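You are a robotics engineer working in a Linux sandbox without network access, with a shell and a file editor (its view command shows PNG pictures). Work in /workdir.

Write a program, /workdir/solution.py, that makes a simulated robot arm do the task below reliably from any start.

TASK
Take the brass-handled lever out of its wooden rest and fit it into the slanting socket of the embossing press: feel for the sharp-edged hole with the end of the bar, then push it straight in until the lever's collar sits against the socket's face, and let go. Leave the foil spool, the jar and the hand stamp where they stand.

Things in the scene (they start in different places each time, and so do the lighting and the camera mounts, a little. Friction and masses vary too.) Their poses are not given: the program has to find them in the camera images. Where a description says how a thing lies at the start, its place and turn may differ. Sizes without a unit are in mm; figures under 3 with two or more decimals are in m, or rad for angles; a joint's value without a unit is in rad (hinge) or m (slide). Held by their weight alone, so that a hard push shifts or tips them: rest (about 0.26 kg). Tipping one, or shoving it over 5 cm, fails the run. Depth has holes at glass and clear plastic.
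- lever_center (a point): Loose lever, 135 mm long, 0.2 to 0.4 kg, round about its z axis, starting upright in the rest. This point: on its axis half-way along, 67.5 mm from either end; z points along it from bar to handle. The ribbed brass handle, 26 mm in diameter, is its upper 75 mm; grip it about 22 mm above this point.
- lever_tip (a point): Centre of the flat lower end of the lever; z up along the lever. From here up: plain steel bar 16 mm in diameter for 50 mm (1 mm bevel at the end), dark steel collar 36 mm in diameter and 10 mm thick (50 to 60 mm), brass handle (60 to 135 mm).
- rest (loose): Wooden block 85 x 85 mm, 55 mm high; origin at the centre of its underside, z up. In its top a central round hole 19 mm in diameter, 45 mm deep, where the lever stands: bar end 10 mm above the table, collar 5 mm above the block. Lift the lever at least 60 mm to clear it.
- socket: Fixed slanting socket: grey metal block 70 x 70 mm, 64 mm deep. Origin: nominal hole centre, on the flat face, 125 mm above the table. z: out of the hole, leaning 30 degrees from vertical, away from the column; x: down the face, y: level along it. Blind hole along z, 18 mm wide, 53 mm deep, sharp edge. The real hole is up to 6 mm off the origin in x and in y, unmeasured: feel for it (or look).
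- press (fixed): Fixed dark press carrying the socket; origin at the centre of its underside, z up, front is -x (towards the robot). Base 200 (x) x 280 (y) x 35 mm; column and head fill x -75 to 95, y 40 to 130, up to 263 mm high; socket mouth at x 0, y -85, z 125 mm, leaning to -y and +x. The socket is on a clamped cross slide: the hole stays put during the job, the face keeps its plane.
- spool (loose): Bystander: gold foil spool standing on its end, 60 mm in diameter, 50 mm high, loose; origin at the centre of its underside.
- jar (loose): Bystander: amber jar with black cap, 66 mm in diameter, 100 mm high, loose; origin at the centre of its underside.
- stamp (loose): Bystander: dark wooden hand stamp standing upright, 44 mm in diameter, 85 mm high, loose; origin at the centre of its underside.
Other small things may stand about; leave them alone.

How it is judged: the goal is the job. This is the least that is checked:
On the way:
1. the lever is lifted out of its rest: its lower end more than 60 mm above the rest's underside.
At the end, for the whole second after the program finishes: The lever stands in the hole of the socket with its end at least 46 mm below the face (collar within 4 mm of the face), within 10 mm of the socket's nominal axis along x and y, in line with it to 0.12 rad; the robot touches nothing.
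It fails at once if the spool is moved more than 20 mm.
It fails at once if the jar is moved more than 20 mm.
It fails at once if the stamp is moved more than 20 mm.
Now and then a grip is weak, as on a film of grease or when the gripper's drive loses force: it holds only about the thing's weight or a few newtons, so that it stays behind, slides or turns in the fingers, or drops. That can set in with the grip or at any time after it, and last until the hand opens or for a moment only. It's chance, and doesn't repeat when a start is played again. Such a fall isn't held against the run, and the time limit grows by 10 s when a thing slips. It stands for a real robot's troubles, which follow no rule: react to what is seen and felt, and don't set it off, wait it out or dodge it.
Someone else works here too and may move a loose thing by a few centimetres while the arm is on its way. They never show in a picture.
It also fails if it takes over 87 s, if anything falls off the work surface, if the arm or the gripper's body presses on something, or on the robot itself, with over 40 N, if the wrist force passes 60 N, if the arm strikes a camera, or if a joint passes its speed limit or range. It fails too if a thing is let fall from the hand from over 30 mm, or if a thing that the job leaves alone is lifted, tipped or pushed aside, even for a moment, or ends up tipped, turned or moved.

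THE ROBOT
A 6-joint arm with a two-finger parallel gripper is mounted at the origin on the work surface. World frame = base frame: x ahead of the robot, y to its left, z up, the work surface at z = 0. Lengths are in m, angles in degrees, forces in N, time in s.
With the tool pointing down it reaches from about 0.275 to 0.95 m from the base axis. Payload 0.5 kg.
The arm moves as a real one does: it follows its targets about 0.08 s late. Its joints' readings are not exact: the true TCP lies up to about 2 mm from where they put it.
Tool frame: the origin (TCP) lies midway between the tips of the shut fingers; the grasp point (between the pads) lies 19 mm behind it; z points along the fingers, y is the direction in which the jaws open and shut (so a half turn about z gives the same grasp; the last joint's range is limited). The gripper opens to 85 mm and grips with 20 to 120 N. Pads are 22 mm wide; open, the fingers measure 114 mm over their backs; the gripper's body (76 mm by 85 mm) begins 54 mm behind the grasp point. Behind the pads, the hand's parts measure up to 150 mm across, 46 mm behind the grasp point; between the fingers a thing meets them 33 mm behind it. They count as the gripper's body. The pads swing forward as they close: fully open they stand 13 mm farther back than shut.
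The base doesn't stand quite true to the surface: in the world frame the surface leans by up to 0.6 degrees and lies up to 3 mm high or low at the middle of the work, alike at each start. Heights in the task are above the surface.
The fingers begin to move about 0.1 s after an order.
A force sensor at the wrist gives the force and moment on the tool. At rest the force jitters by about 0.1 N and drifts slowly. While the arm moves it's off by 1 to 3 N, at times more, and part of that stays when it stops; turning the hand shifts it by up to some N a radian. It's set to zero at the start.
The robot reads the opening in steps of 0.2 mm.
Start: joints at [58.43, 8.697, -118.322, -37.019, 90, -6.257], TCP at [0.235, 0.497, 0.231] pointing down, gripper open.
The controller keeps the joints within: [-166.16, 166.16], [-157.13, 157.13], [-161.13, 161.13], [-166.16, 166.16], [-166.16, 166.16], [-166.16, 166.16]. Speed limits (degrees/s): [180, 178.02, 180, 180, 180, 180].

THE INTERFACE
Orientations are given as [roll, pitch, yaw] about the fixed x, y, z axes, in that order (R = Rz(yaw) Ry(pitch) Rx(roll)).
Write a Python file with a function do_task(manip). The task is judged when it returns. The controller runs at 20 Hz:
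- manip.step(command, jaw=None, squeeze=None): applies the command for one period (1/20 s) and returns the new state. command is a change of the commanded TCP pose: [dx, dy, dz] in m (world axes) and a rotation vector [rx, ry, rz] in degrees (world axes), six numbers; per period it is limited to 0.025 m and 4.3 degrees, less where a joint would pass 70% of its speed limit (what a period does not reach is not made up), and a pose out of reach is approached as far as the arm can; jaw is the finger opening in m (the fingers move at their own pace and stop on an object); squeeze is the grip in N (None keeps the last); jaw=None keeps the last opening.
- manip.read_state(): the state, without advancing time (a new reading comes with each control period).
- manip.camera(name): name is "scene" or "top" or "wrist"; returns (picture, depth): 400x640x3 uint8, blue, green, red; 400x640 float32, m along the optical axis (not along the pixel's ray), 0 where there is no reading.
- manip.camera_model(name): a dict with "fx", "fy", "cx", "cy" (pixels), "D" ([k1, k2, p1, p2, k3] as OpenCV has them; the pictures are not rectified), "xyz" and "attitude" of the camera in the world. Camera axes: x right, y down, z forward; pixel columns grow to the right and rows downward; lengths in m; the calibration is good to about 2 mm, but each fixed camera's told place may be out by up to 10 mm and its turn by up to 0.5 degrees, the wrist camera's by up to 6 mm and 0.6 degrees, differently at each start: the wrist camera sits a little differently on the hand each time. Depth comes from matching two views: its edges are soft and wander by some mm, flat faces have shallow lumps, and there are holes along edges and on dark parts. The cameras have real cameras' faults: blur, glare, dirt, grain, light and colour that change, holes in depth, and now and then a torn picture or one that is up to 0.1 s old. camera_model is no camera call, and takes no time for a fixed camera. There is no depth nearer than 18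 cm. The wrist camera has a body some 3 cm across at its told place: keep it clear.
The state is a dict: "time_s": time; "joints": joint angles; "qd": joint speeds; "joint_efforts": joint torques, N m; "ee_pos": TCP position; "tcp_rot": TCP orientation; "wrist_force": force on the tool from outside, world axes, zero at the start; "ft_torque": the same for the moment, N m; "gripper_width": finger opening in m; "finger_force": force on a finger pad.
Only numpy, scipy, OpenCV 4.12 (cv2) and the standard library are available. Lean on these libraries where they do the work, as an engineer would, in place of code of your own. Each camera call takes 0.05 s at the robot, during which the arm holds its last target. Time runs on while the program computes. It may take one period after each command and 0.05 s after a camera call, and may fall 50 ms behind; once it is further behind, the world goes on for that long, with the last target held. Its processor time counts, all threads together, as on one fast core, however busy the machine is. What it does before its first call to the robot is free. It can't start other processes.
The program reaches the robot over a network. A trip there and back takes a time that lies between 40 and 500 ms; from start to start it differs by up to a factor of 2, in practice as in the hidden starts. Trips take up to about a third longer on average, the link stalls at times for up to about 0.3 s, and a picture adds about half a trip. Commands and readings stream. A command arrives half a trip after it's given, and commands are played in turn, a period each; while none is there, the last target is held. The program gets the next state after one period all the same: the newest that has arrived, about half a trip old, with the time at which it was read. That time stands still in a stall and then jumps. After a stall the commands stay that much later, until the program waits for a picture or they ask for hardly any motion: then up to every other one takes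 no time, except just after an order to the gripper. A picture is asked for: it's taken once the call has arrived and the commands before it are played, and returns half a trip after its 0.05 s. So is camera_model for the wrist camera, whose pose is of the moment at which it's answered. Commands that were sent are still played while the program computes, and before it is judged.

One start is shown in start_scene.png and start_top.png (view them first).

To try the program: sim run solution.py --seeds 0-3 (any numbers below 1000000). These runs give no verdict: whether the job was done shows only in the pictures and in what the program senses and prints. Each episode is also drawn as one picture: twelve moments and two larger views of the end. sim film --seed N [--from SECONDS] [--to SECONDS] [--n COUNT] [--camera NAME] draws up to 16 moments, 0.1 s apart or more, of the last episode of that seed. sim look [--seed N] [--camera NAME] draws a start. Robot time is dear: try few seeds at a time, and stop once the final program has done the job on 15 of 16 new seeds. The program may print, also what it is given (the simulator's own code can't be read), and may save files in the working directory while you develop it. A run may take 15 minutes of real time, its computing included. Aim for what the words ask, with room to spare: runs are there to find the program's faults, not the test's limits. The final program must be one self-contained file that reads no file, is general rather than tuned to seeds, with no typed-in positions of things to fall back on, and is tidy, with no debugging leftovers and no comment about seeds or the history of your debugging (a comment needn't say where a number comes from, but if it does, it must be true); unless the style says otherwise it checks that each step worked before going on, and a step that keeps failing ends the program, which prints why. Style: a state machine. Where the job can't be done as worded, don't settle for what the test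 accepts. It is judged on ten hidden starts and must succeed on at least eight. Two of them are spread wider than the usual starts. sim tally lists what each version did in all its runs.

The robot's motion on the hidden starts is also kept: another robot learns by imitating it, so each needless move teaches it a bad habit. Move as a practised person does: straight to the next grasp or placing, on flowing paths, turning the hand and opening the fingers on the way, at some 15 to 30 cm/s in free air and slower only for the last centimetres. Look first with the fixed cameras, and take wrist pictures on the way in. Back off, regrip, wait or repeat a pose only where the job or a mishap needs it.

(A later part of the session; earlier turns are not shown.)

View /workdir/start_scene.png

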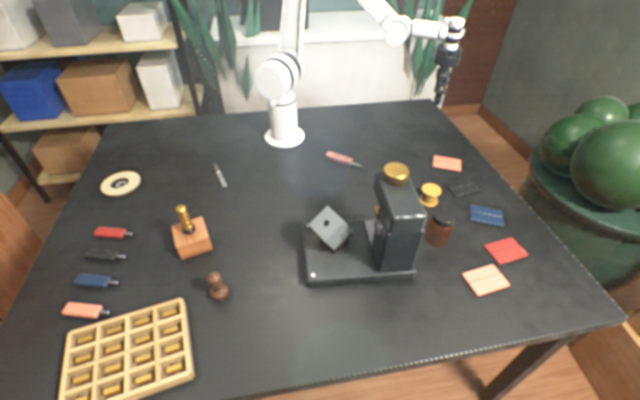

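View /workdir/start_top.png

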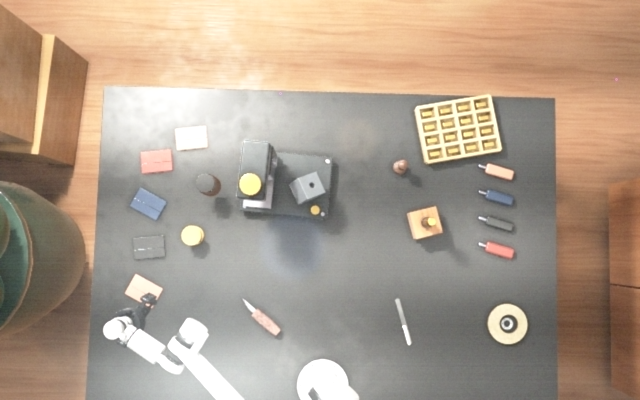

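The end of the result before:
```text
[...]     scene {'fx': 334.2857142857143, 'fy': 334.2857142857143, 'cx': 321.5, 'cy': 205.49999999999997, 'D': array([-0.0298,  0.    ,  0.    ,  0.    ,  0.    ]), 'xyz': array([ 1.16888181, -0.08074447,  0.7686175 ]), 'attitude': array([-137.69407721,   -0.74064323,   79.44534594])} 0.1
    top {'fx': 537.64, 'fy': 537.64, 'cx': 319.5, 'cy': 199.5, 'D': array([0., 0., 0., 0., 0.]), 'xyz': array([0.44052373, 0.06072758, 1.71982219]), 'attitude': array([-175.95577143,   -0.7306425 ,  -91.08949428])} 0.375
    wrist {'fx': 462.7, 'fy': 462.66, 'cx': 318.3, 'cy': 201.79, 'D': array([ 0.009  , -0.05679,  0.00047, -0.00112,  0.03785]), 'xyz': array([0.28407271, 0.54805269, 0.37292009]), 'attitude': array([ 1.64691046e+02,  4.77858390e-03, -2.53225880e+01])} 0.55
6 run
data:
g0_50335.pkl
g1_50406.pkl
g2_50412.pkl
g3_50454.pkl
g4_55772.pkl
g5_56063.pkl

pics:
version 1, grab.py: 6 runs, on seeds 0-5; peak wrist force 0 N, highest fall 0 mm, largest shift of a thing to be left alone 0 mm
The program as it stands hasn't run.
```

```bash
cd /workdir; cat > show.py <<'E'
import pickle,glob,cv2,numpy as np
fs=sorted(glob.glob('data/g*.pkl'))
D=[pickle.load(open(f,'rb')) for f in fs]
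for n in ('scene','top','wrist'):
    ims=[d[n][0] for d in D]
    cv2.imwrite(f'pics/all_{n}.png',np.vstack([np.hstack(ims[i:i+2]) for i in (0,2,4)]))
from scipy.spatial.transform import Rotation as R
def cloud(dep,m):
    K=np.array([[m['fx'],0,m['cx']],[0,m['fy'],m['cy']],[0,0,1]])
    u,v=np.meshgrid(np.arange(640.),np.arange(400.))
    p=cv2.undistortPoints(np.stack([u,v],-1).reshape(-1,1,2),K,m['D']).reshape(400,640,2)
    P=np.dstack([p,np.ones((400,640))])*dep[...,None]
    return P@R.from_euler('xyz',m['attitude'],degrees=True).as_matrix().T+m['xyz']
o=[]
for d in D[:2]:
    row=[]
    for n in ('scene','top'):
        P=cloud(d[n][1],d[n+'_m']); h=np.clip((P[...,2]+.02)/.3*255,0,255).astype(np.uint8)
        c=cv2.applyColorMap(h,cv2.COLORMAP_TURBO); c[d[n][1]==0]=0
        row.append(cv2.resize(c[60:360,120:520],None,fx=2,fy=2,interpolation=0))
    o.append(np.hstack(row))
cv2.imwrite('pics/h.png',np.vstack(o))
E
python3 show.py
```

View /workdir/pics/all_scene.png

View /workdir/pics/all_top.png

View /workdir/pics/all_wrist.png

View /workdir/pics/h.png

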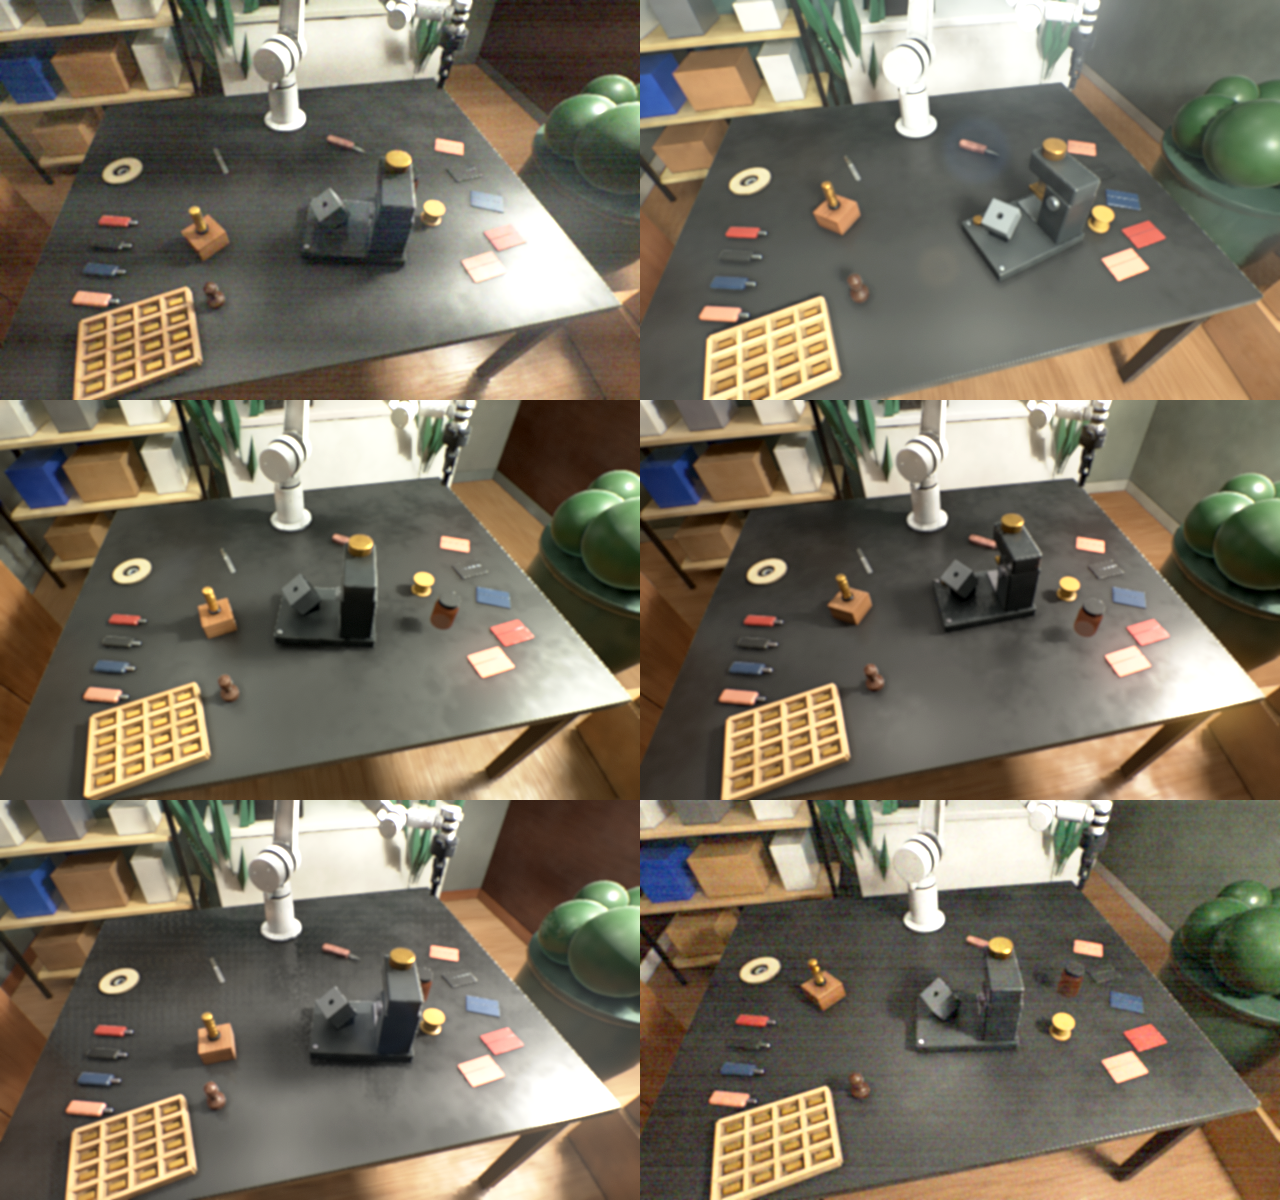

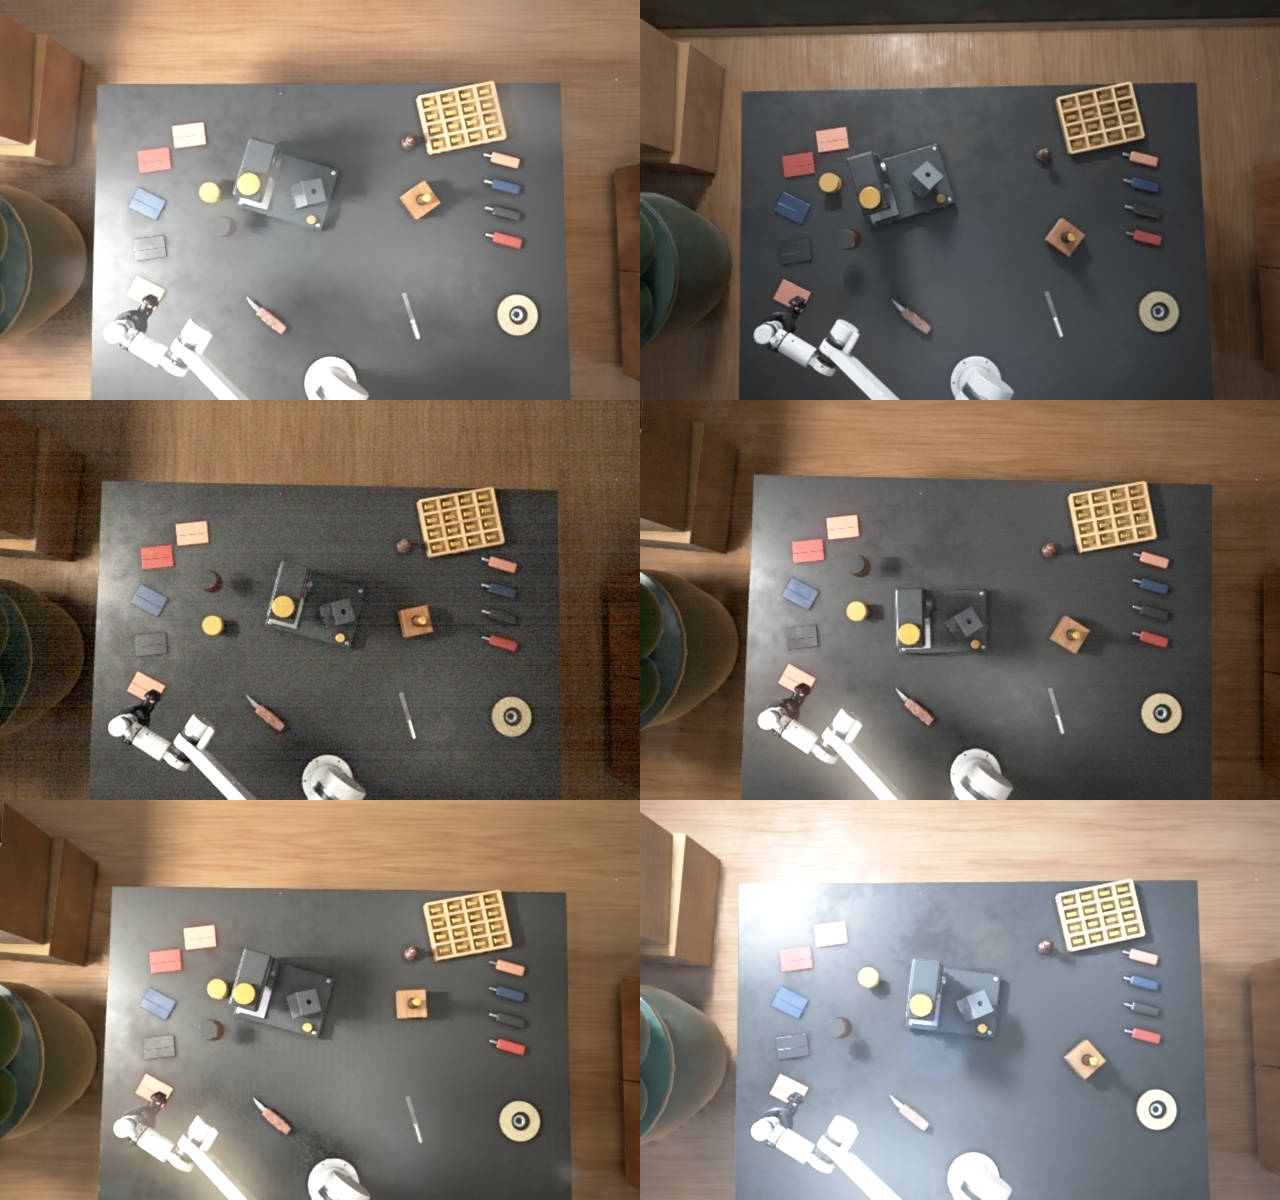

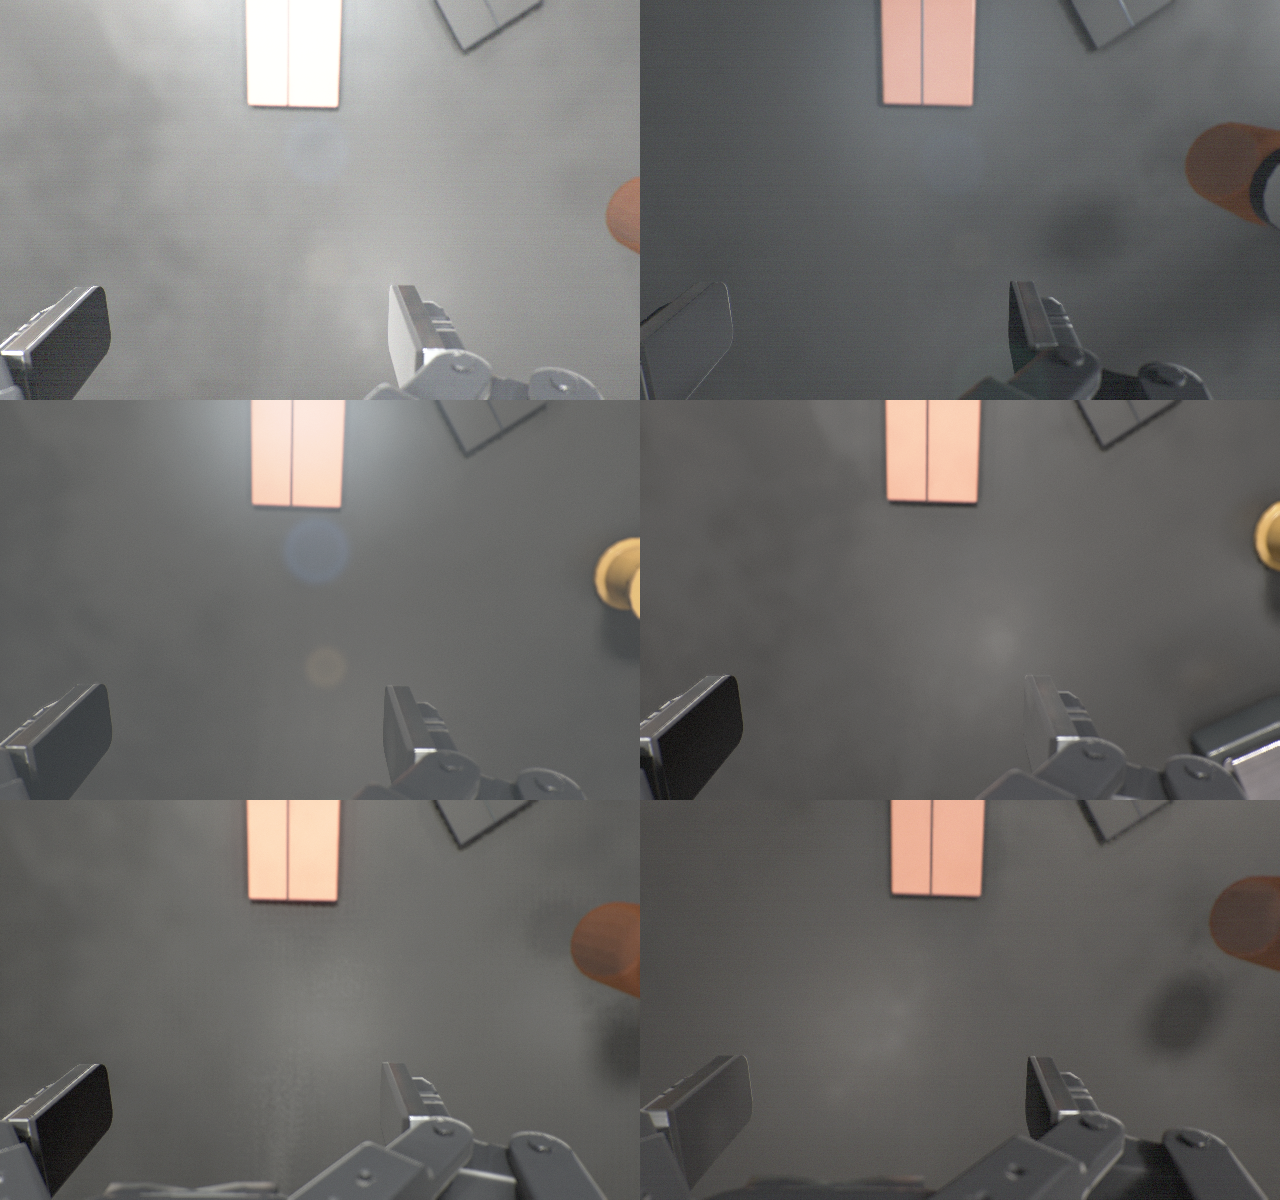

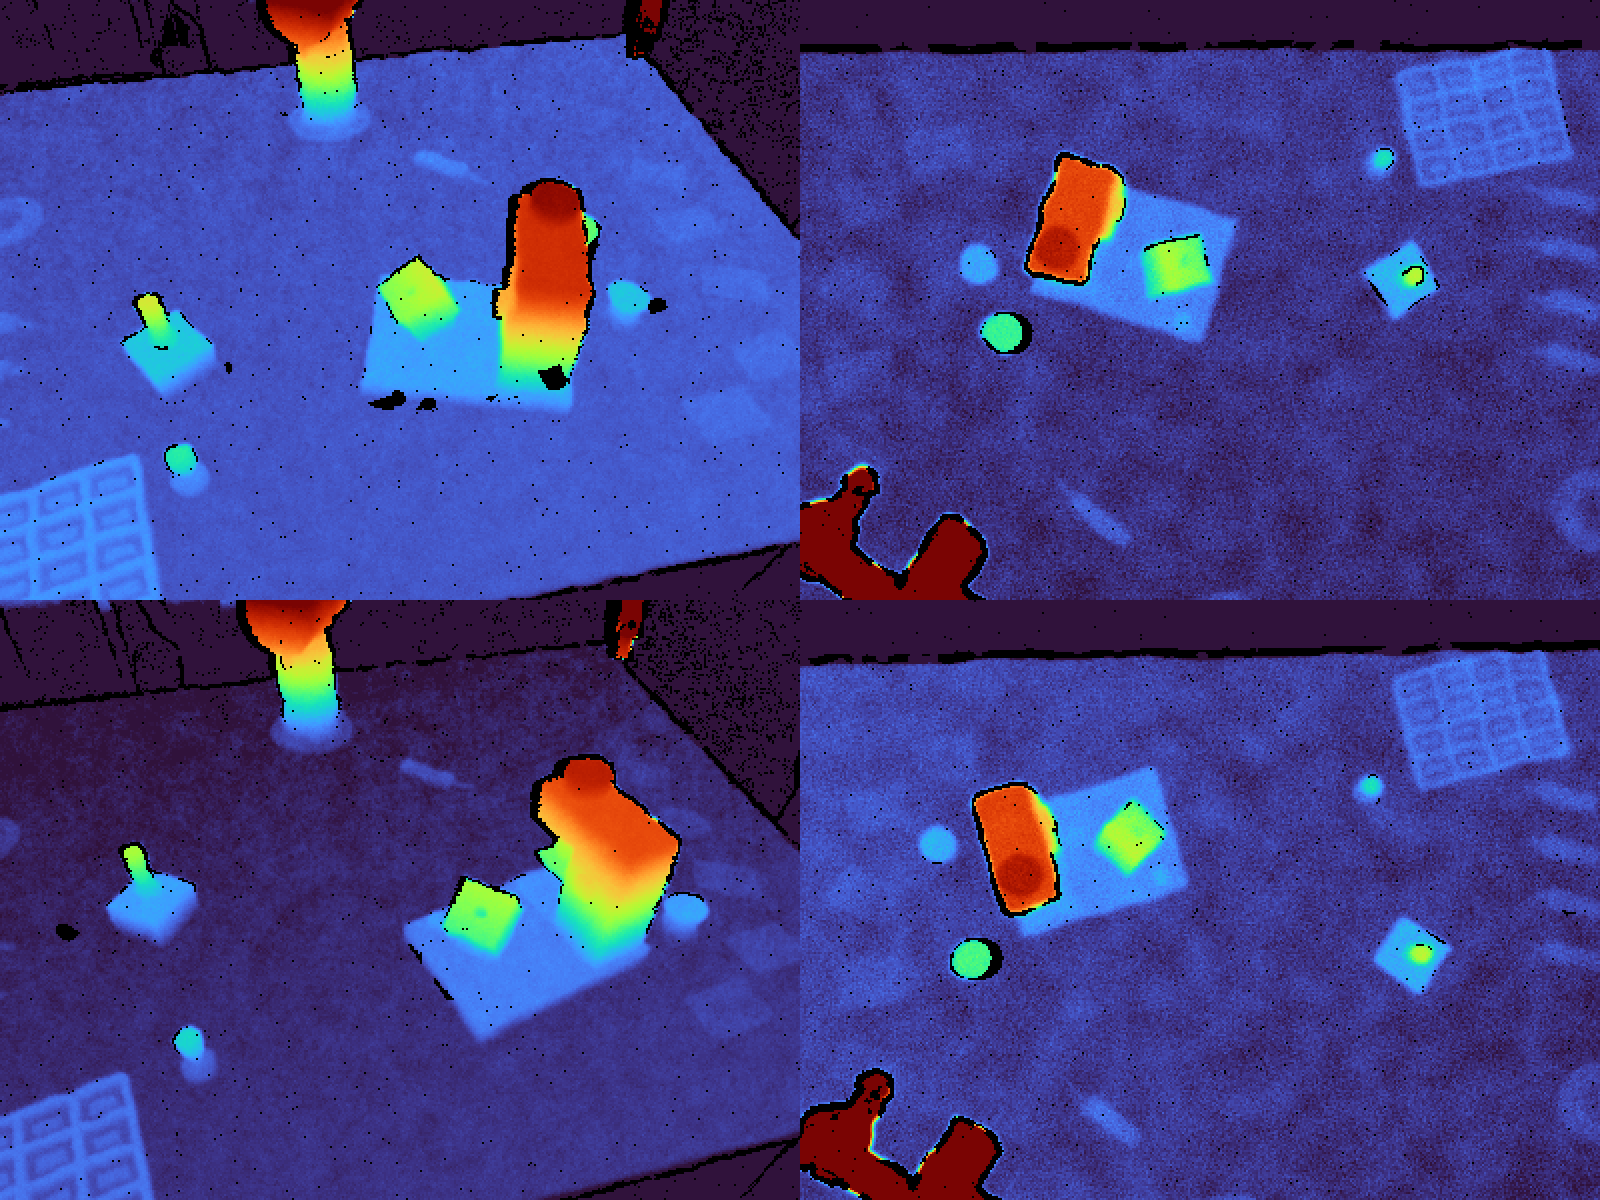

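```bash
cd /workdir; cat > c1.py <<'E'
import pickle,glob,cv2,numpy as np,time
from scipy.spatial.transform import Rotation as R
from scipy import optimize
fs=sorted(glob.glob('data/g*.pkl'))
D=[pickle.load(open(f,'rb')) for f in fs]
def cloud(dep,m):
    K=np.array([[m['fx'],0,m['cx']],[0,m['fy'],m['cy']],[0,0,1]])
    u,v=np.meshgrid(np.arange(640.),np.arange(400.))
    p=cv2.undistortPoints(np.stack([u,v],-1).reshape(-1,1,2),K,m['D']).reshape(400,640,2)
    P=np.dstack([p,np.ones((400,640))])*dep[...,None]
    return P@R.from_euler('xyz',m['attitude'],degrees=True).as_matrix().T+m['xyz']
def plane(Q,tols=(.03,.01,.005,.004)):
    c=np.array([0,0,np.median(Q[:,2])]);A=np.c_[Q[:,:2],np.ones(len(Q))]
    for t in tols:
        k=abs(A@c-Q[:,2])<t; c=np.linalg.lstsq(A[k],Q[k,2],rcond=None)[0]
    return c,(A@c-Q[:,2])[k].std()
rows=[]
for d in D:
  row=[]
  for n in ('scene','top'):
    P=cloud(d[n][1],d[n+'_m']); ok=(d[n][1]>0)&(P[...,0]>.15)&(P[...,0]<.85)&(abs(P[...,1])<.6)&(abs(P[...,2])<.5)
    Q=P[ok]; c,s=plane(Q[::5]); print(n,np.degrees(c[:2]).round(2),round((c[0]*.5+c[2])*1e3,1),round(s*1e3,2))
    h=Q[:,2]-Q[:,:2]@c[:2]-c[2]
    G=np.full((350,600),-.02); o=np.argsort(h)
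    G[((.85-Q[o,0])/.002).astype(int),((.6-Q[o,1])/.002).astype(int)]=h[o]
    G=cv2.dilate(G,np.ones((2,2)))
    row.append(cv2.applyColorMap(np.clip((G+.02)/.32*255,0,255).astype(np.uint8),cv2.COLORMAP_TURBO)[20:300])
    print('  top h',np.percentile(h[(h>.2)&(Q[:,1]<.33)&(Q[:,0]>.35)],[30,50,70,90,99]).round(3))
  rows.append(np.hstack(row))
  P=cloud(d['wrist'][1],d['wrist_m']);c,s=plane(P[d['wrist'][1]>0]);print('wrist',np.degrees(c[:2]).round(2),round((c[0]*.25+c[1]*.5+c[2])*1e3,1),s*1e3)
cv2.imwrite('pics/h.png',np.vstack(rows[:4]))
o=[]
for d in D:
    z=d['wrist'][1]; c=cv2.applyColorMap(np.clip((z-.35)/.1*255,0,255).astype(np.uint8),cv2.COLORMAP_TURBO);c[z==0]=0
    o.append(cv2.addWeighted(c,.5,d['wrist'][0],.6,0))
cv2.imwrite('pics/w.png',np.vstack([np.hstack(o[i:i+2]) for i in (0,2,4)]))
E
python3 c1.py
```

View /workdir/pics/h.png

View /workdir/pics/w.png

```text
scene [0.18 0.3 ] 8.3 1.81
  top h [0.233 0.235 0.236 0.262 0.265]
top [0.58 0.04] -5.6 2.21
  top h [0.233 0.237 0.241 0.262 0.268]
wrist [0.17 0.46] -1.7 0.8190800547941478
scene [0.62 0.23] -10.6 1.81
  top h [0.229 0.235 0.237 0.263 0.266]
top [0.4  0.35] -3.3 2.2
  top h [0.232 0.236 0.249 0.262 0.267]
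wrist [0.47 0.29] -3.0 0.8241092332565331
scene [0.53 0.42] -7.3 1.79
  top h [0.233 0.235 0.237 0.262 0.264]
top [ 0.83 -0.  ] 8.0 2.22
  top h [0.23  0.233 0.239 0.262 0.268]
wrist [0.92 0.27] -5.2 0.8384400352777786
scene [ 0.63 -0.2 ] -5.4 1.81
  top h [0.233 0.234 0.236 0.261 0.264]
top [ 0.53 -0.39] 8.1 2.21
  top h [0.231 0.234 0.24  0.262 0.268]
wrist [0.37 0.35] -0.6 0.8334318282731545
scene [0.28 0.01] 6.4 1.81
  top h [0.232 0.234 0.236 0.261 0.264]
top [ 0.42 -0.04] -9.1 2.2
  top h [0.232 0.236 0.241 0.263 0.27 ]
wrist [0.48 0.27] -7.5 0.8294075879803525
scene [ 0.28 -0.24] -0.4 1.82
  top h [0.233 0.235 0.236 0.262 0.266]
top [ 0.62 -0.02] -6.1 2.22
  top h [0.232 0.236 0.241 0.261 0.266]
wrist [0.73 0.39] -6.3 0.828189688257806
```

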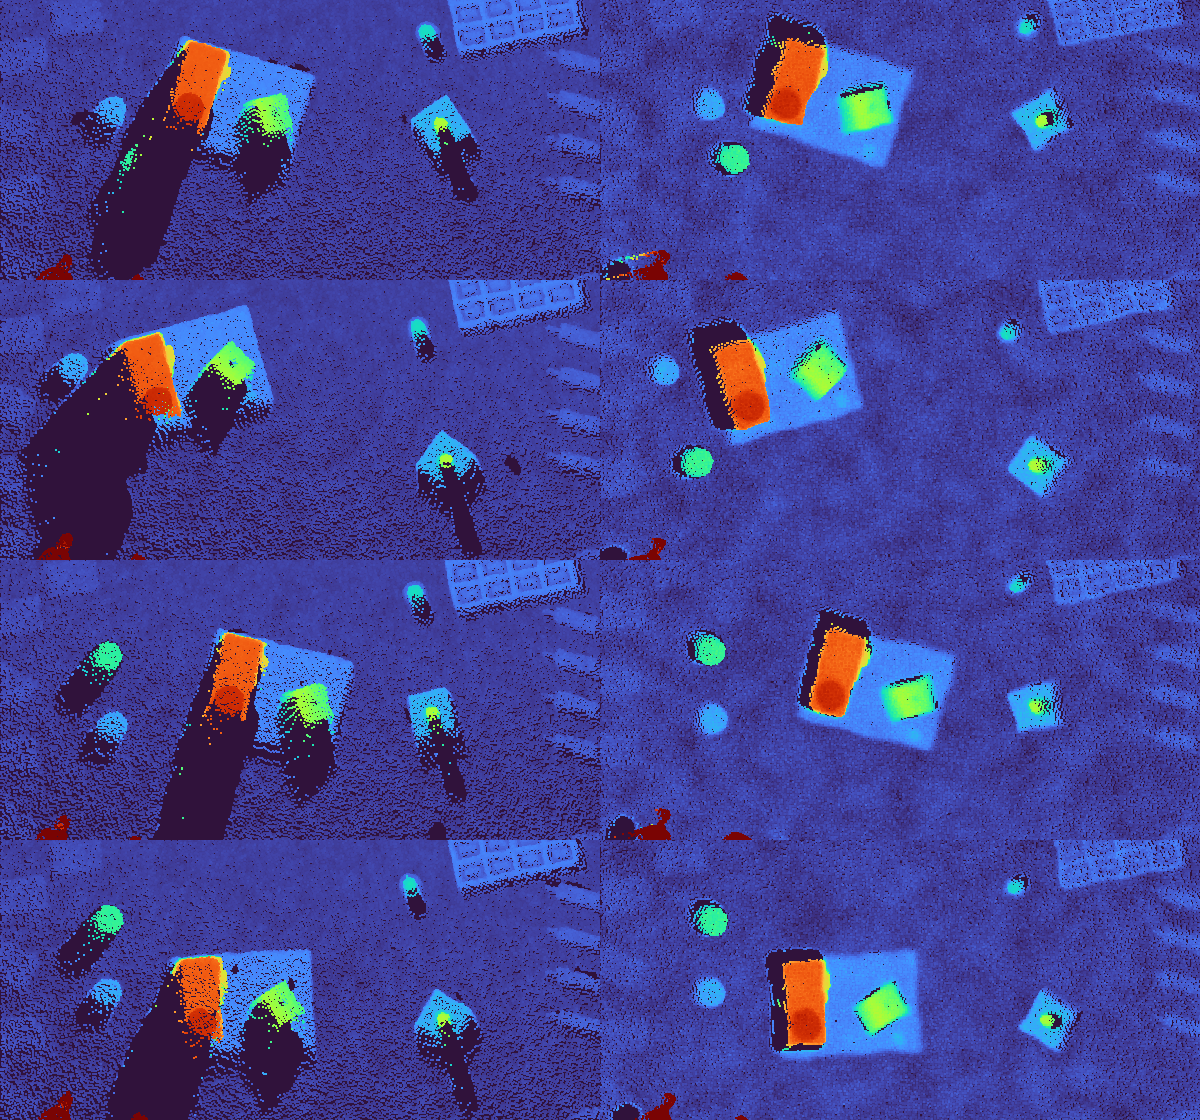

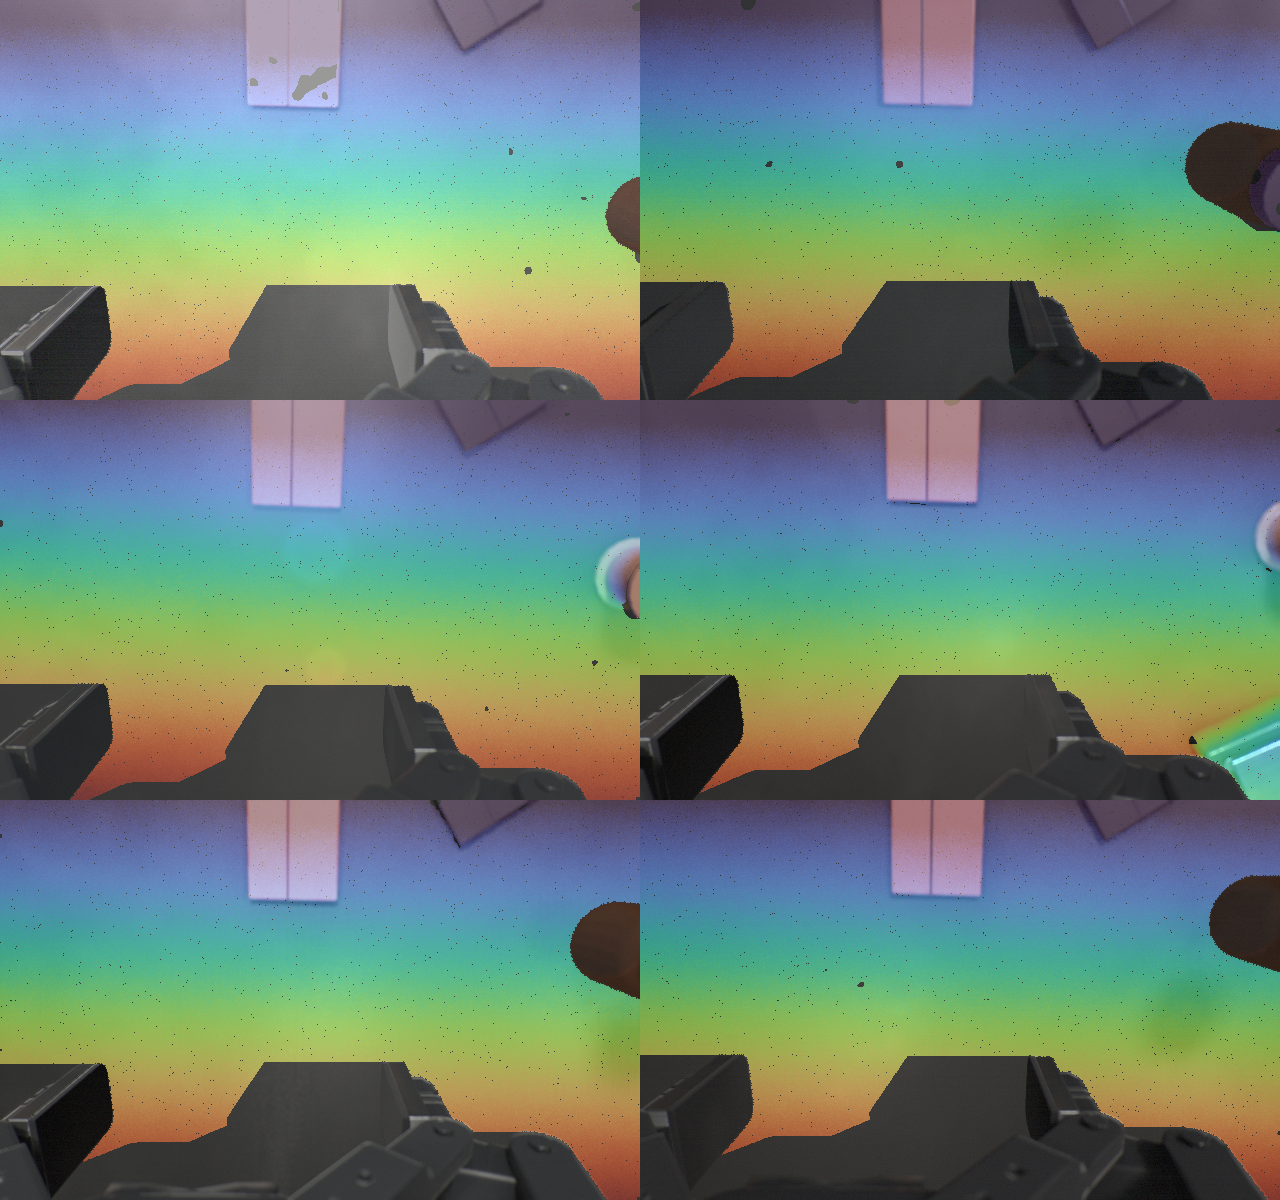

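```bash
cd /workdir; cat > c2.py <<'E'
exec(open('c1.py').read().split('rows=[]')[0])
from scipy import ndimage
from scipy.special import expit
def rot2(a): return np.array([[np.cos(a),-np.sin(a)],[np.sin(a),np.cos(a)]])
def box(q,c,h): return (abs(q-c)-h).max(1)
for d in D:
  for n in ('scene','top'):
    P=cloud(d[n][1],d[n+'_m']); ok=(d[n][1]>0)&(P[...,0]>.15)&(P[...,0]<.95)&(abs(P[...,1])<.6)&(abs(P[...,2])<.5)
    Q=P[ok]; c,s=plane(Q[::5]); Q[:,2]-=Q[:,:2]@c[:2]+c[2]
    Q=Q[np.hypot(*(Q[:,:2]-[.235,.497]).T)>.12]
    H=Q[(abs(Q[:,2]-.245)<.025)]
    m=np.median(H[:,:2],0);H=H[np.hypot(*(H[:,:2]-m).T)<.11]
    w,v=np.linalg.eigh(np.cov(H[:,:2].T));ax=v[:,1]*np.sign(v[0,1]);a=np.arctan2(ax[1],ax[0])
    o=H[:,:2].mean(0)-rot2(a)@[.01,.085]
    N=Q[np.hypot(*(Q[:,:2]-o).T)<.22]
    base=N[abs(N[:,2]-.035)<.012,:2];tab=N[N[:,2]<.012,:2]
    def res(p):
        f=lambda q:box((q-p[:2])@rot2(p[2]),0,np.array([.1,.14]))
        return np.r_[expit(f(base)/.003),expit(-f(tab)/.003)]
    r=optimize.least_squares(res,[*o,a],x_scale=[.01,.01,.1]);p=r.x
    q=np.c_[(N[:,:2]-p[:2])@rot2(p[2]),N[:,2]]
    F=q[(np.linalg.norm(q-[0,-.085,.125],axis=1)<.03)&(np.linalg.norm(q-[0,-.085,.125],axis=1)>.016)]
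    cc,s=plane(F,(.03,.01,.005))
    hd=q[(abs(q[:,2]-.235)<.006)&(q[:,1]>0)]
    L=Q[(abs(Q[:,2]-.138)<.015)&(box((Q[:,:2]-p[:2])@rot2(p[2]),0,np.array([.12,.17]))>0)]
    print(n,p[:2].round(4),np.degrees([a,p[2]]).round(2),'az',np.degrees(np.arctan2(-cc[1],-cc[0])).round(1),'tilt',np.degrees(np.arctan(np.hypot(*cc[:2]))).round(1),'h',round(cc[2]-.085*cc[1],4),np.percentile(hd[:,:2],[1,99],axis=0).round(3).ravel(),len(L),np.median(L,0).round(4))
  m=d['wrist_m'];st=d['state'];Rt=R.from_euler('xyz',st['tcp_rot'],degrees=True).as_matrix()
  Rc=Rt.T@R.from_euler('xyz',m['attitude'],degrees=True).as_matrix();tc=Rt.T@(m['xyz']-st['ee_pos'])
print(Rc,tc)
pts=np.array([[x,y,z] for y in(-.04265,.04265,.050) for x,z in((.011,-.013),(-.011,-.013),(.011,-.05))])
K=np.array([[m['fx'],0,m['cx']],[0,m['fy'],m['cy']],[0,0,1]])
uv=cv2.projectPoints((pts-tc)@Rc,np.zeros(3),np.zeros(3),K,m['D'])[0][:,0];print(uv.round(1))
o=[]
for d in D:
    im=d['wrist'][0].copy();mk=(d['wrist'][1]==0).astype(np.uint8)
    im=cv2.resize(im,None,fx=3,fy=3);mk=cv2.resize(mk,None,fx=3,fy=3,interpolation=0)
    im[cv2.morphologyEx(mk,cv2.MORPH_GRADIENT,np.ones((2,2)))>0]=(0,0,255)
    for p in uv: cv2.circle(im,tuple((p*3+1).astype(int)),3,(0,255,0),-1)
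    o.append(np.hstack([im[750:1150,100:450],im[750:1150,1080:1430]]))
cv2.imwrite('pics/w.png',np.vstack([np.hstack(o[i:i+2]) for i in (0,2,4)]))
E
python3 c2.py
```

View /workdir/pics/w.png

```text
scene [0.6016 0.1332] [-14.15 -16.34] az -64.8 tilt 31.7 h 0.124 [-0.059  0.046  0.095  0.119] 105 [ 0.5674 -0.2789  0.1404]
top [0.6138 0.1375] [-17.18 -17.29] az -61.8 tilt 26.7 h 0.1252 [-0.07   0.043  0.085  0.116] 49 [ 0.5697 -0.2807  0.1409]
scene [0.6245 0.2162] [20.65 15.36] az -58.4 tilt 28.5 h 0.1252 [-0.069  0.045  0.09   0.119] 81 [ 0.4556 -0.29    0.1386]
top [0.614  0.2344] [16.77 15.45] az -51.0 tilt 29.1 h 0.1246 [-0.073  0.044  0.087  0.114] 55 [ 0.4412 -0.2691  0.1392]
scene [0.5416 0.0531] [-12.29 -14.26] az -63.7 tilt 30.5 h 0.1245 [-0.062  0.047  0.093  0.121] 84 [ 0.5097 -0.2634  0.1366]
top [0.5595 0.0501] [-13.96 -14.38] az -62.4 tilt 28.9 h 0.123 [-0.074  0.048  0.081  0.115] 38 [ 0.5171 -0.2672  0.1372]
scene [0.4823 0.1159] [4.12 2.95] az -62.9 tilt 30.3 h 0.1246 [-0.061  0.046  0.094  0.118] 81 [ 0.4572 -0.2841  0.1367]
top [0.4819 0.1044] [4.66 3.43] az -56.8 tilt 30.8 h 0.1209 [-0.07   0.052  0.086  0.12 ] 37 [ 0.4503 -0.2913  0.1366]
scene [0.5825 0.1681] [-11.15 -13.6 ] az -59.1 tilt 29.4 h 0.1239 [-0.06   0.047  0.094  0.12 ] 107 [ 0.5735 -0.2352  0.138 ]
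top [0.5808 0.173 ] [-13.75 -14.34] az -58.1 tilt 32.0 h 0.1235 [-0.065  0.045  0.086  0.117] 37 [ 0.5574 -0.2325  0.1357]
scene [0.5569 0.0514] [-3.68 -6.97] az -63.5 tilt 30.0 h 0.1233 [-0.063  0.048  0.093  0.121] 78 [ 0.3798 -0.359   0.138 ]
top [0.5568 0.0575] [-9.15 -7.29] az -59.5 tilt 28.5 h 0.1222 [-0.068  0.049  0.085  0.119] 41 [ 0.3669 -0.3469  0.1358]
[[-1.90975086e-04 -9.64993537e-01 -2.62273590e-01]
 [ 9.99999974e-01 -2.17395828e-04  7.17208631e-05]
 [-1.26227354e-04 -2.62273570e-01  9.64993554e-01]] [ 0.06714122  0.02252122 -0.14240279]
[[102.  269. ]
 [110.7 333.9]
 [ 28.6 334.9]
 [385.  268.9]
 [382.3 333.8]
 [407.9 335.2]
 [409.3 268.9]
 [405.7 333.8]
 [440.6 335.1]]
```

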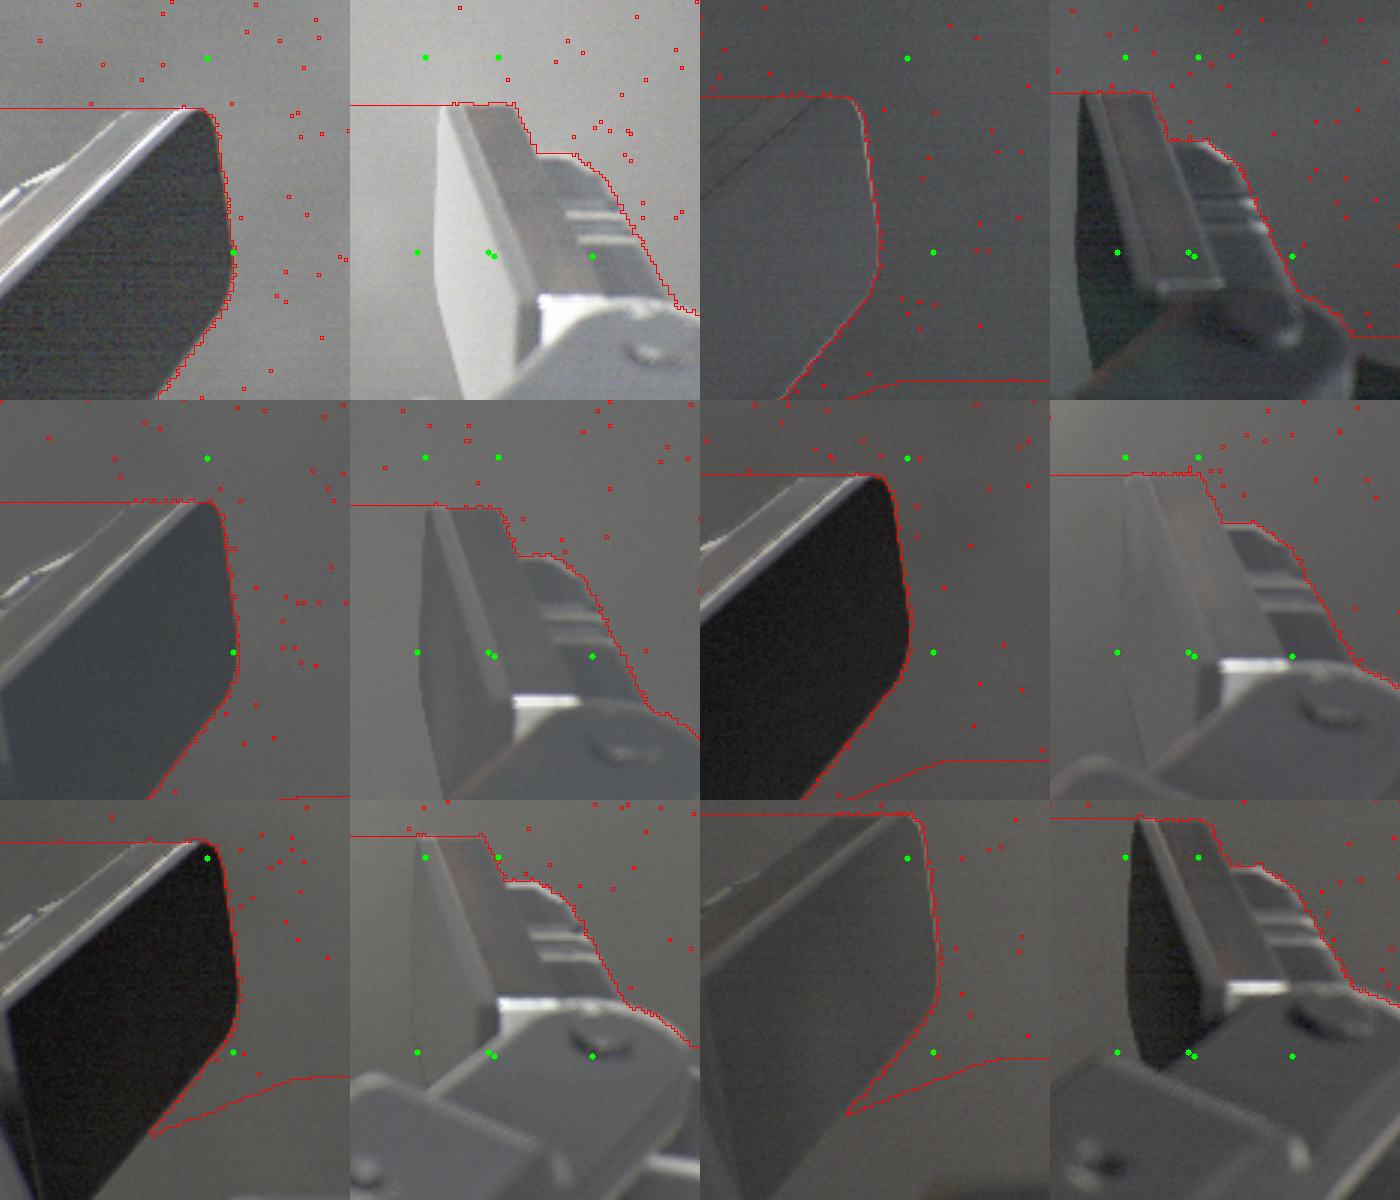

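```bash
cd /workdir; cat > base.py <<'E'
import cv2
import numpy as np
from scipy import ndimage, optimize
from scipy.interpolate import BSpline
from scipy.spatial.transform import Rotation as Rot
from scipy.special import expit
DT=.05
UP=np.array([0,0,1.])
def unit(v): return np.asarray(v,float)/np.linalg.norm(v)
def euler(a): return Rot.from_euler('xyz',a,degrees=True).as_matrix()
def rot2(a): return np.array([[np.cos(a),-np.sin(a)],[np.sin(a),np.cos(a)]])
def frame(z,x):
    z=unit(z); y=unit(np.cross(z,x)); return np.column_stack([np.cross(y,z),y,z])
class Cam:
    def __init__(s,m):
        s.K=np.array([[m['fx'],0,m['cx']],[0,m['fy'],m['cy']],[0,0,1]]);s.D=np.asarray(m['D'],float)
        s.R=euler(m['attitude']);s.p=np.array(m['xyz'])
        u,v=np.meshgrid(np.arange(640.),np.arange(400.))
        s.rays=s.ray(np.stack([u,v],-1)).reshape(400,640,3)
    def ray(s,uv):
        p=cv2.undistortPoints(np.asarray(uv,float).reshape(-1,1,2),s.K,s.D)[:,0]
        return np.c_[p,np.ones(len(p))]
def plane(Q,tols=(.03,.01,.005,.004)):
    c=np.array([0,0,np.median(Q[:,2])]);A=np.c_[Q[:,:2],np.ones(len(Q))]
    for t in tols:
        k=abs(A@c-Q[:,2])<t; c=np.linalg.lstsq(A[k],Q[k,2],rcond=None)[0]
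    return c
def box(q,h): return (abs(q)-h).max(1)
def coarse(dep,cam):
    P=(cam.rays*dep[...,None])@cam.R.T+cam.p
    Q=P[(dep>0)&(P[...,0]>.15)&(P[...,0]<.95)&(abs(P[...,1])<.6)&(abs(P[...,2])<.5)]
    c=plane(Q[::5]); Q[:,2]-=Q[:,:2]@c[:2]+c[2]
    Q=Q[np.hypot(*(Q[:,:2]-[.235,.497]).T)>.12]
    H=Q[(abs(Q[:,2]-.245)<.025)]
    m=np.median(H[:,:2],0);H=H[np.hypot(*(H[:,:2]-m).T)<.11]
    w,v=np.linalg.eigh(np.cov(H[:,:2].T));ax=v[:,1]*np.sign(v[0,1]);a=np.arctan2(ax[1],ax[0])
    o=H[:,:2].mean(0)-rot2(a)@[.01,.085]
    N=Q[np.hypot(*(Q[:,:2]-o).T)<.22]
    base=N[abs(N[:,2]-.035)<.012,:2];tab=N[N[:,2]<.012,:2]
    def res(p):
        f=lambda q:box((q-p[:2])@rot2(p[2]),np.array([.1,.14]))
        return np.r_[expit(f(base)/.003),expit(-f(tab)/.003)]
    p=optimize.least_squares(res,[*o,a],x_scale=[.01,.01,.1]).x
    L=Q[(abs(Q[:,2]-.138)<.015)&(box((Q[:,:2]-p[:2])@rot2(p[2]),np.array([.12,.17]))>0)]
    return np.r_[p,np.median(L,0)[:2]]
def calib(dep,cam,Rc,tc):
    mk=cv2.morphologyEx((dep==0).astype(np.uint8),cv2.MORPH_OPEN,np.ones((5,5),np.uint8))
    lab,_=ndimage.label(mk); mk=np.isin(lab,np.setdiff1d(lab[-1],[0]))
    top=lambda u:np.median(mk[:,u-10:u+10].argmax(0))-.5
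    vl,vr=top(60),top(350)
    edge=lambda v,u:u+mk[v,u:].argmin()-.5
    ul=np.median([edge(int(vl)+k,60) for k in range(22,29)]);ur=np.median([edge(int(vr)+k,350) for k in range(4,9)])
    pts=np.array([[.011,-.04265,-.0145],[.011,.05,-.0145],[.0025,-.04265,-.013],[.011,.05,-.0175]])
    def res(p):
        uv=cv2.projectPoints((pts-tc-p)@Rc,np.zeros(3),np.zeros(3),cam.K,cam.D)[0][:,0]
        return [uv[0,1]-vl,uv[1,1]-vr,uv[2,0]-ul,uv[3,0]-ur]
    r=optimize.least_squares(res,np.zeros(3),x_scale=.001)
    print('calib',(r.x*1e3).round(1),r.fun.round(1))
    return tc+r.x
class Arm:
    def __init__(s,m): s.m=m; s.st=m.read_state(); s.sync()
    def sync(s): s.st=s.m.read_state(); s.p=s.st['ee_pos'].copy(); s.R=euler(s.st['tcp_rot'])
    def go(s,p,R,**k):
        s.st=s.m.step(np.r_[p-s.p,Rot.from_matrix(R@s.R.T).as_rotvec(degrees=True)],**k); s.p=np.array(p);s.R=R
    def hold(s,n,**k):
        for _ in range(n): s.go(s.p,s.R,**k)
    def move(s,pts,R=None,v=.28,a=.7,turn=(0,1),**k):
        R=s.R if R is None else R
        c=np.array([s.p,*pts]);d=min(3,len(c)-1)
        P=BSpline(np.r_[[0]*d,np.linspace(0,1,len(c)-d+1),[1]*d],c,d)(np.linspace(0,1,200))
        L=np.r_[0,np.cumsum(np.linalg.norm(np.diff(P,axis=0),axis=1))]
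        ramp=min(v/a,np.sqrt(L[-1]/a));T=L[-1]/(a*ramp)+ramp;n=int(np.ceil(T/DT));t=(np.arange(n)+.5)*T/n
        u=np.cumsum(np.minimum(1,np.minimum(t,T-t)/ramp));u/=u[-1]
        R0=s.R;w=Rot.from_matrix(R@R0.T).as_rotvec()
        for f in u:
            g=np.clip((f-turn[0])/(turn[1]-turn[0]),0,1);g=g*g*(3-2*g)
            s.go(np.array([np.interp(f*L[-1],L,P[:,i]) for i in range(3)]),Rot.from_rotvec(w*g).as_matrix()@R0,**k)
E
cat > logw.py <<'E'

import pickle as _pk, time as _t, builtins as _b
class _Log:
    def __init__(s,m): s.m=m; s.steps=[]; s.pics=[]; s.models={}; s.notes=[]
    def step(s,c,jaw=None,squeeze=None):
        st=s.m.step(c,jaw=jaw,squeeze=squeeze); s.steps.append((np.array(c),jaw,squeeze,st)); return st
    def read_state(s): return s.m.read_state()
    def camera(s,n):
        r=s.m.camera(n); s.pics.append((n,r[0],r[1],s.m.read_state(),len(s.steps))); return r
    def camera_model(s,n):
        r=s.m.camera_model(n); s.models.setdefault(n,(r,s.m.read_state())); return r
_task=do_task
def do_task(manip):
    g=_Log(manip)
    try: _task(g)
    finally:
        f='data/r%d.pkl'%(int(_t.time()*1000)%100000000); print('log',f)
        _pk.dump(dict(steps=g.steps,pics=g.pics,models=g.models),open(f,'wb'))
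E
cat > ex1.py <<'E'
def do_task(m):
    cams={n:Cam(m.camera_model(n)) for n in ('scene','top','wrist')}
    arm=Arm(m);W=cams['wrist'];Rc=arm.R.T@W.R;tc=arm.R.T@(W.p-arm.p)
    c=np.mean([coarse(m.camera(n)[1],cams[n]) for n in ('scene','top')],0);print(c)
    tc=calib(m.camera('wrist')[1],W,Rc,tc)
    az=c[2]-np.radians(60);lean=np.array([np.cos(az),np.sin(az),0]);side=np.cross(UP,lean)
    ax=lean*.5+UP*.866;mouth=np.r_[c[:2]+rot2(c[2])@[0,-.085],.125]
    Rg=frame(-UP,side);Ri=frame(-ax,side)
    hov=np.r_[c[3:5],.21]-.015*side
    arm.move([arm.p+[0,-.1,.12],[.3,.1,.35],hov+[-.02,.08,.1],hov],Rg);arm.hold(4)
    im,dep=m.camera('wrist');arm.sync()
    P=((W.rays*dep[...,None])@Rc.T+tc)@arm.R.T+arm.p
    T=P[(dep>0)&(abs(P[...,2]-.145)<.008)];L=np.median(T,0);print('lever',len(T),L)
    arm.move([np.r_[L[:2],.165]-.01*side]);arm.hold(4);m.camera('wrist')
    arm.move([np.r_[L[:2],.14],np.r_[L[:2],L[2]-.0455-.019+.001]],v=.15);arm.hold(2)
    arm.hold(16,jaw=0.,squeeze=80);m.camera('wrist')
    g=arm.p.copy();st=mouth+ax*(.0705+.06)-side*.02
    arm.move([g+UP*.1,g+UP*.16,st+ax*.03+UP*.02,st],Ri,turn=(.3,1));arm.hold(4)
    m.camera('wrist');m.camera('wrist');m.camera('scene')
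    arm.move([arm.p-ax*.04],v=.1);arm.hold(4);m.camera('wrist');arm.hold(4)
    f0=arm.st['wrist_force']
    for i in range(200):
        arm.go(arm.p-ax*.0003,arm.R)
        if (arm.st['wrist_force']-f0)@ax>4:break
    arm.hold(10);m.camera('wrist')
    for i in range(20):arm.go(arm.p-side*.0002,arm.R)
    arm.hold(5)
    for i in range(10):arm.go(arm.p+ax*.0005,arm.R)
    arm.hold(5)
E
cat base.py ex1.py logw.py > run.py; sim run run.py --seeds 0-2; ls pics
```

```text
seed 0: stopped at 6.96 s: the arm or the gripper's body pressed on something with over 40 N (gripper body on lever_c3) (6.96 s, 0.2 s of it while the program computed)
  peaks (forces smoothed over 0.04 s; joint_speed as a share of its limit): {'wrist_N': 0.97, 'joint_speed': 0.25}
  printed:
    [ 0.60736113  0.13427035 -0.29807787  0.56859982 -0.28048299]
    calib [ 3.8 -1.2  2. ] [-0.4  0.4  0.   0. ]
    lever 2253 [ 0.56886524 -0.28078497  0.14490092]
    log data/r17135883.pkl
seed 1: stopped at 6.81 s: the arm or the gripper's body pressed on something with over 40 N (gripper body on lever_c3) (6.81 s, 0.17 s of it while the program computed)
  peaks (forces smoothed over 0.04 s; joint_speed as a share of its limit): {'wrist_N': 1.01, 'joint_speed': 0.27}
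  printed:
    [ 0.61893038  0.22521792  0.27080993  0.44764622 -0.27892136]
    calib [3.2 4.9 0.5] [-0.5  0.5  0.   0. ]
    lever 2157 [ 0.44934201 -0.28861064  0.14389165]
    log data/r17135953.pkl
seed 2: stopped at 6.91 s: the arm or the gripper's body pressed on something with over 40 N (gripper body on lever_c3) (6.91 s, 0.19 s of it while the program computed)
  peaks (forces smoothed over 0.04 s; joint_speed as a share of its limit): {'wrist_N': 1.23, 'joint_speed': 0.26}
  printed:
    [ 0.55031348  0.0515079  -0.24705953  0.51145328 -0.26504531]
    calib [ 5.3  0.  -1.8] [ 0.6 -0.6 -0.  -0. ]
    lever 2178 [ 0.50921611 -0.27111645  0.14457615]
    log data/r17135866.pkl
seed 0 drawn, picture: /workdir/pics/film_9_0.png
seed 1 drawn, picture: /workdir/pics/film_9_1.png
seed 2 drawn, picture: /workdir/pics/film_9_2.png
3 run
all_scene.png
all_top.png
all_wrist.png
film_9_0.png
film_9_1.png
film_9_2.png
h.png
w.png
```

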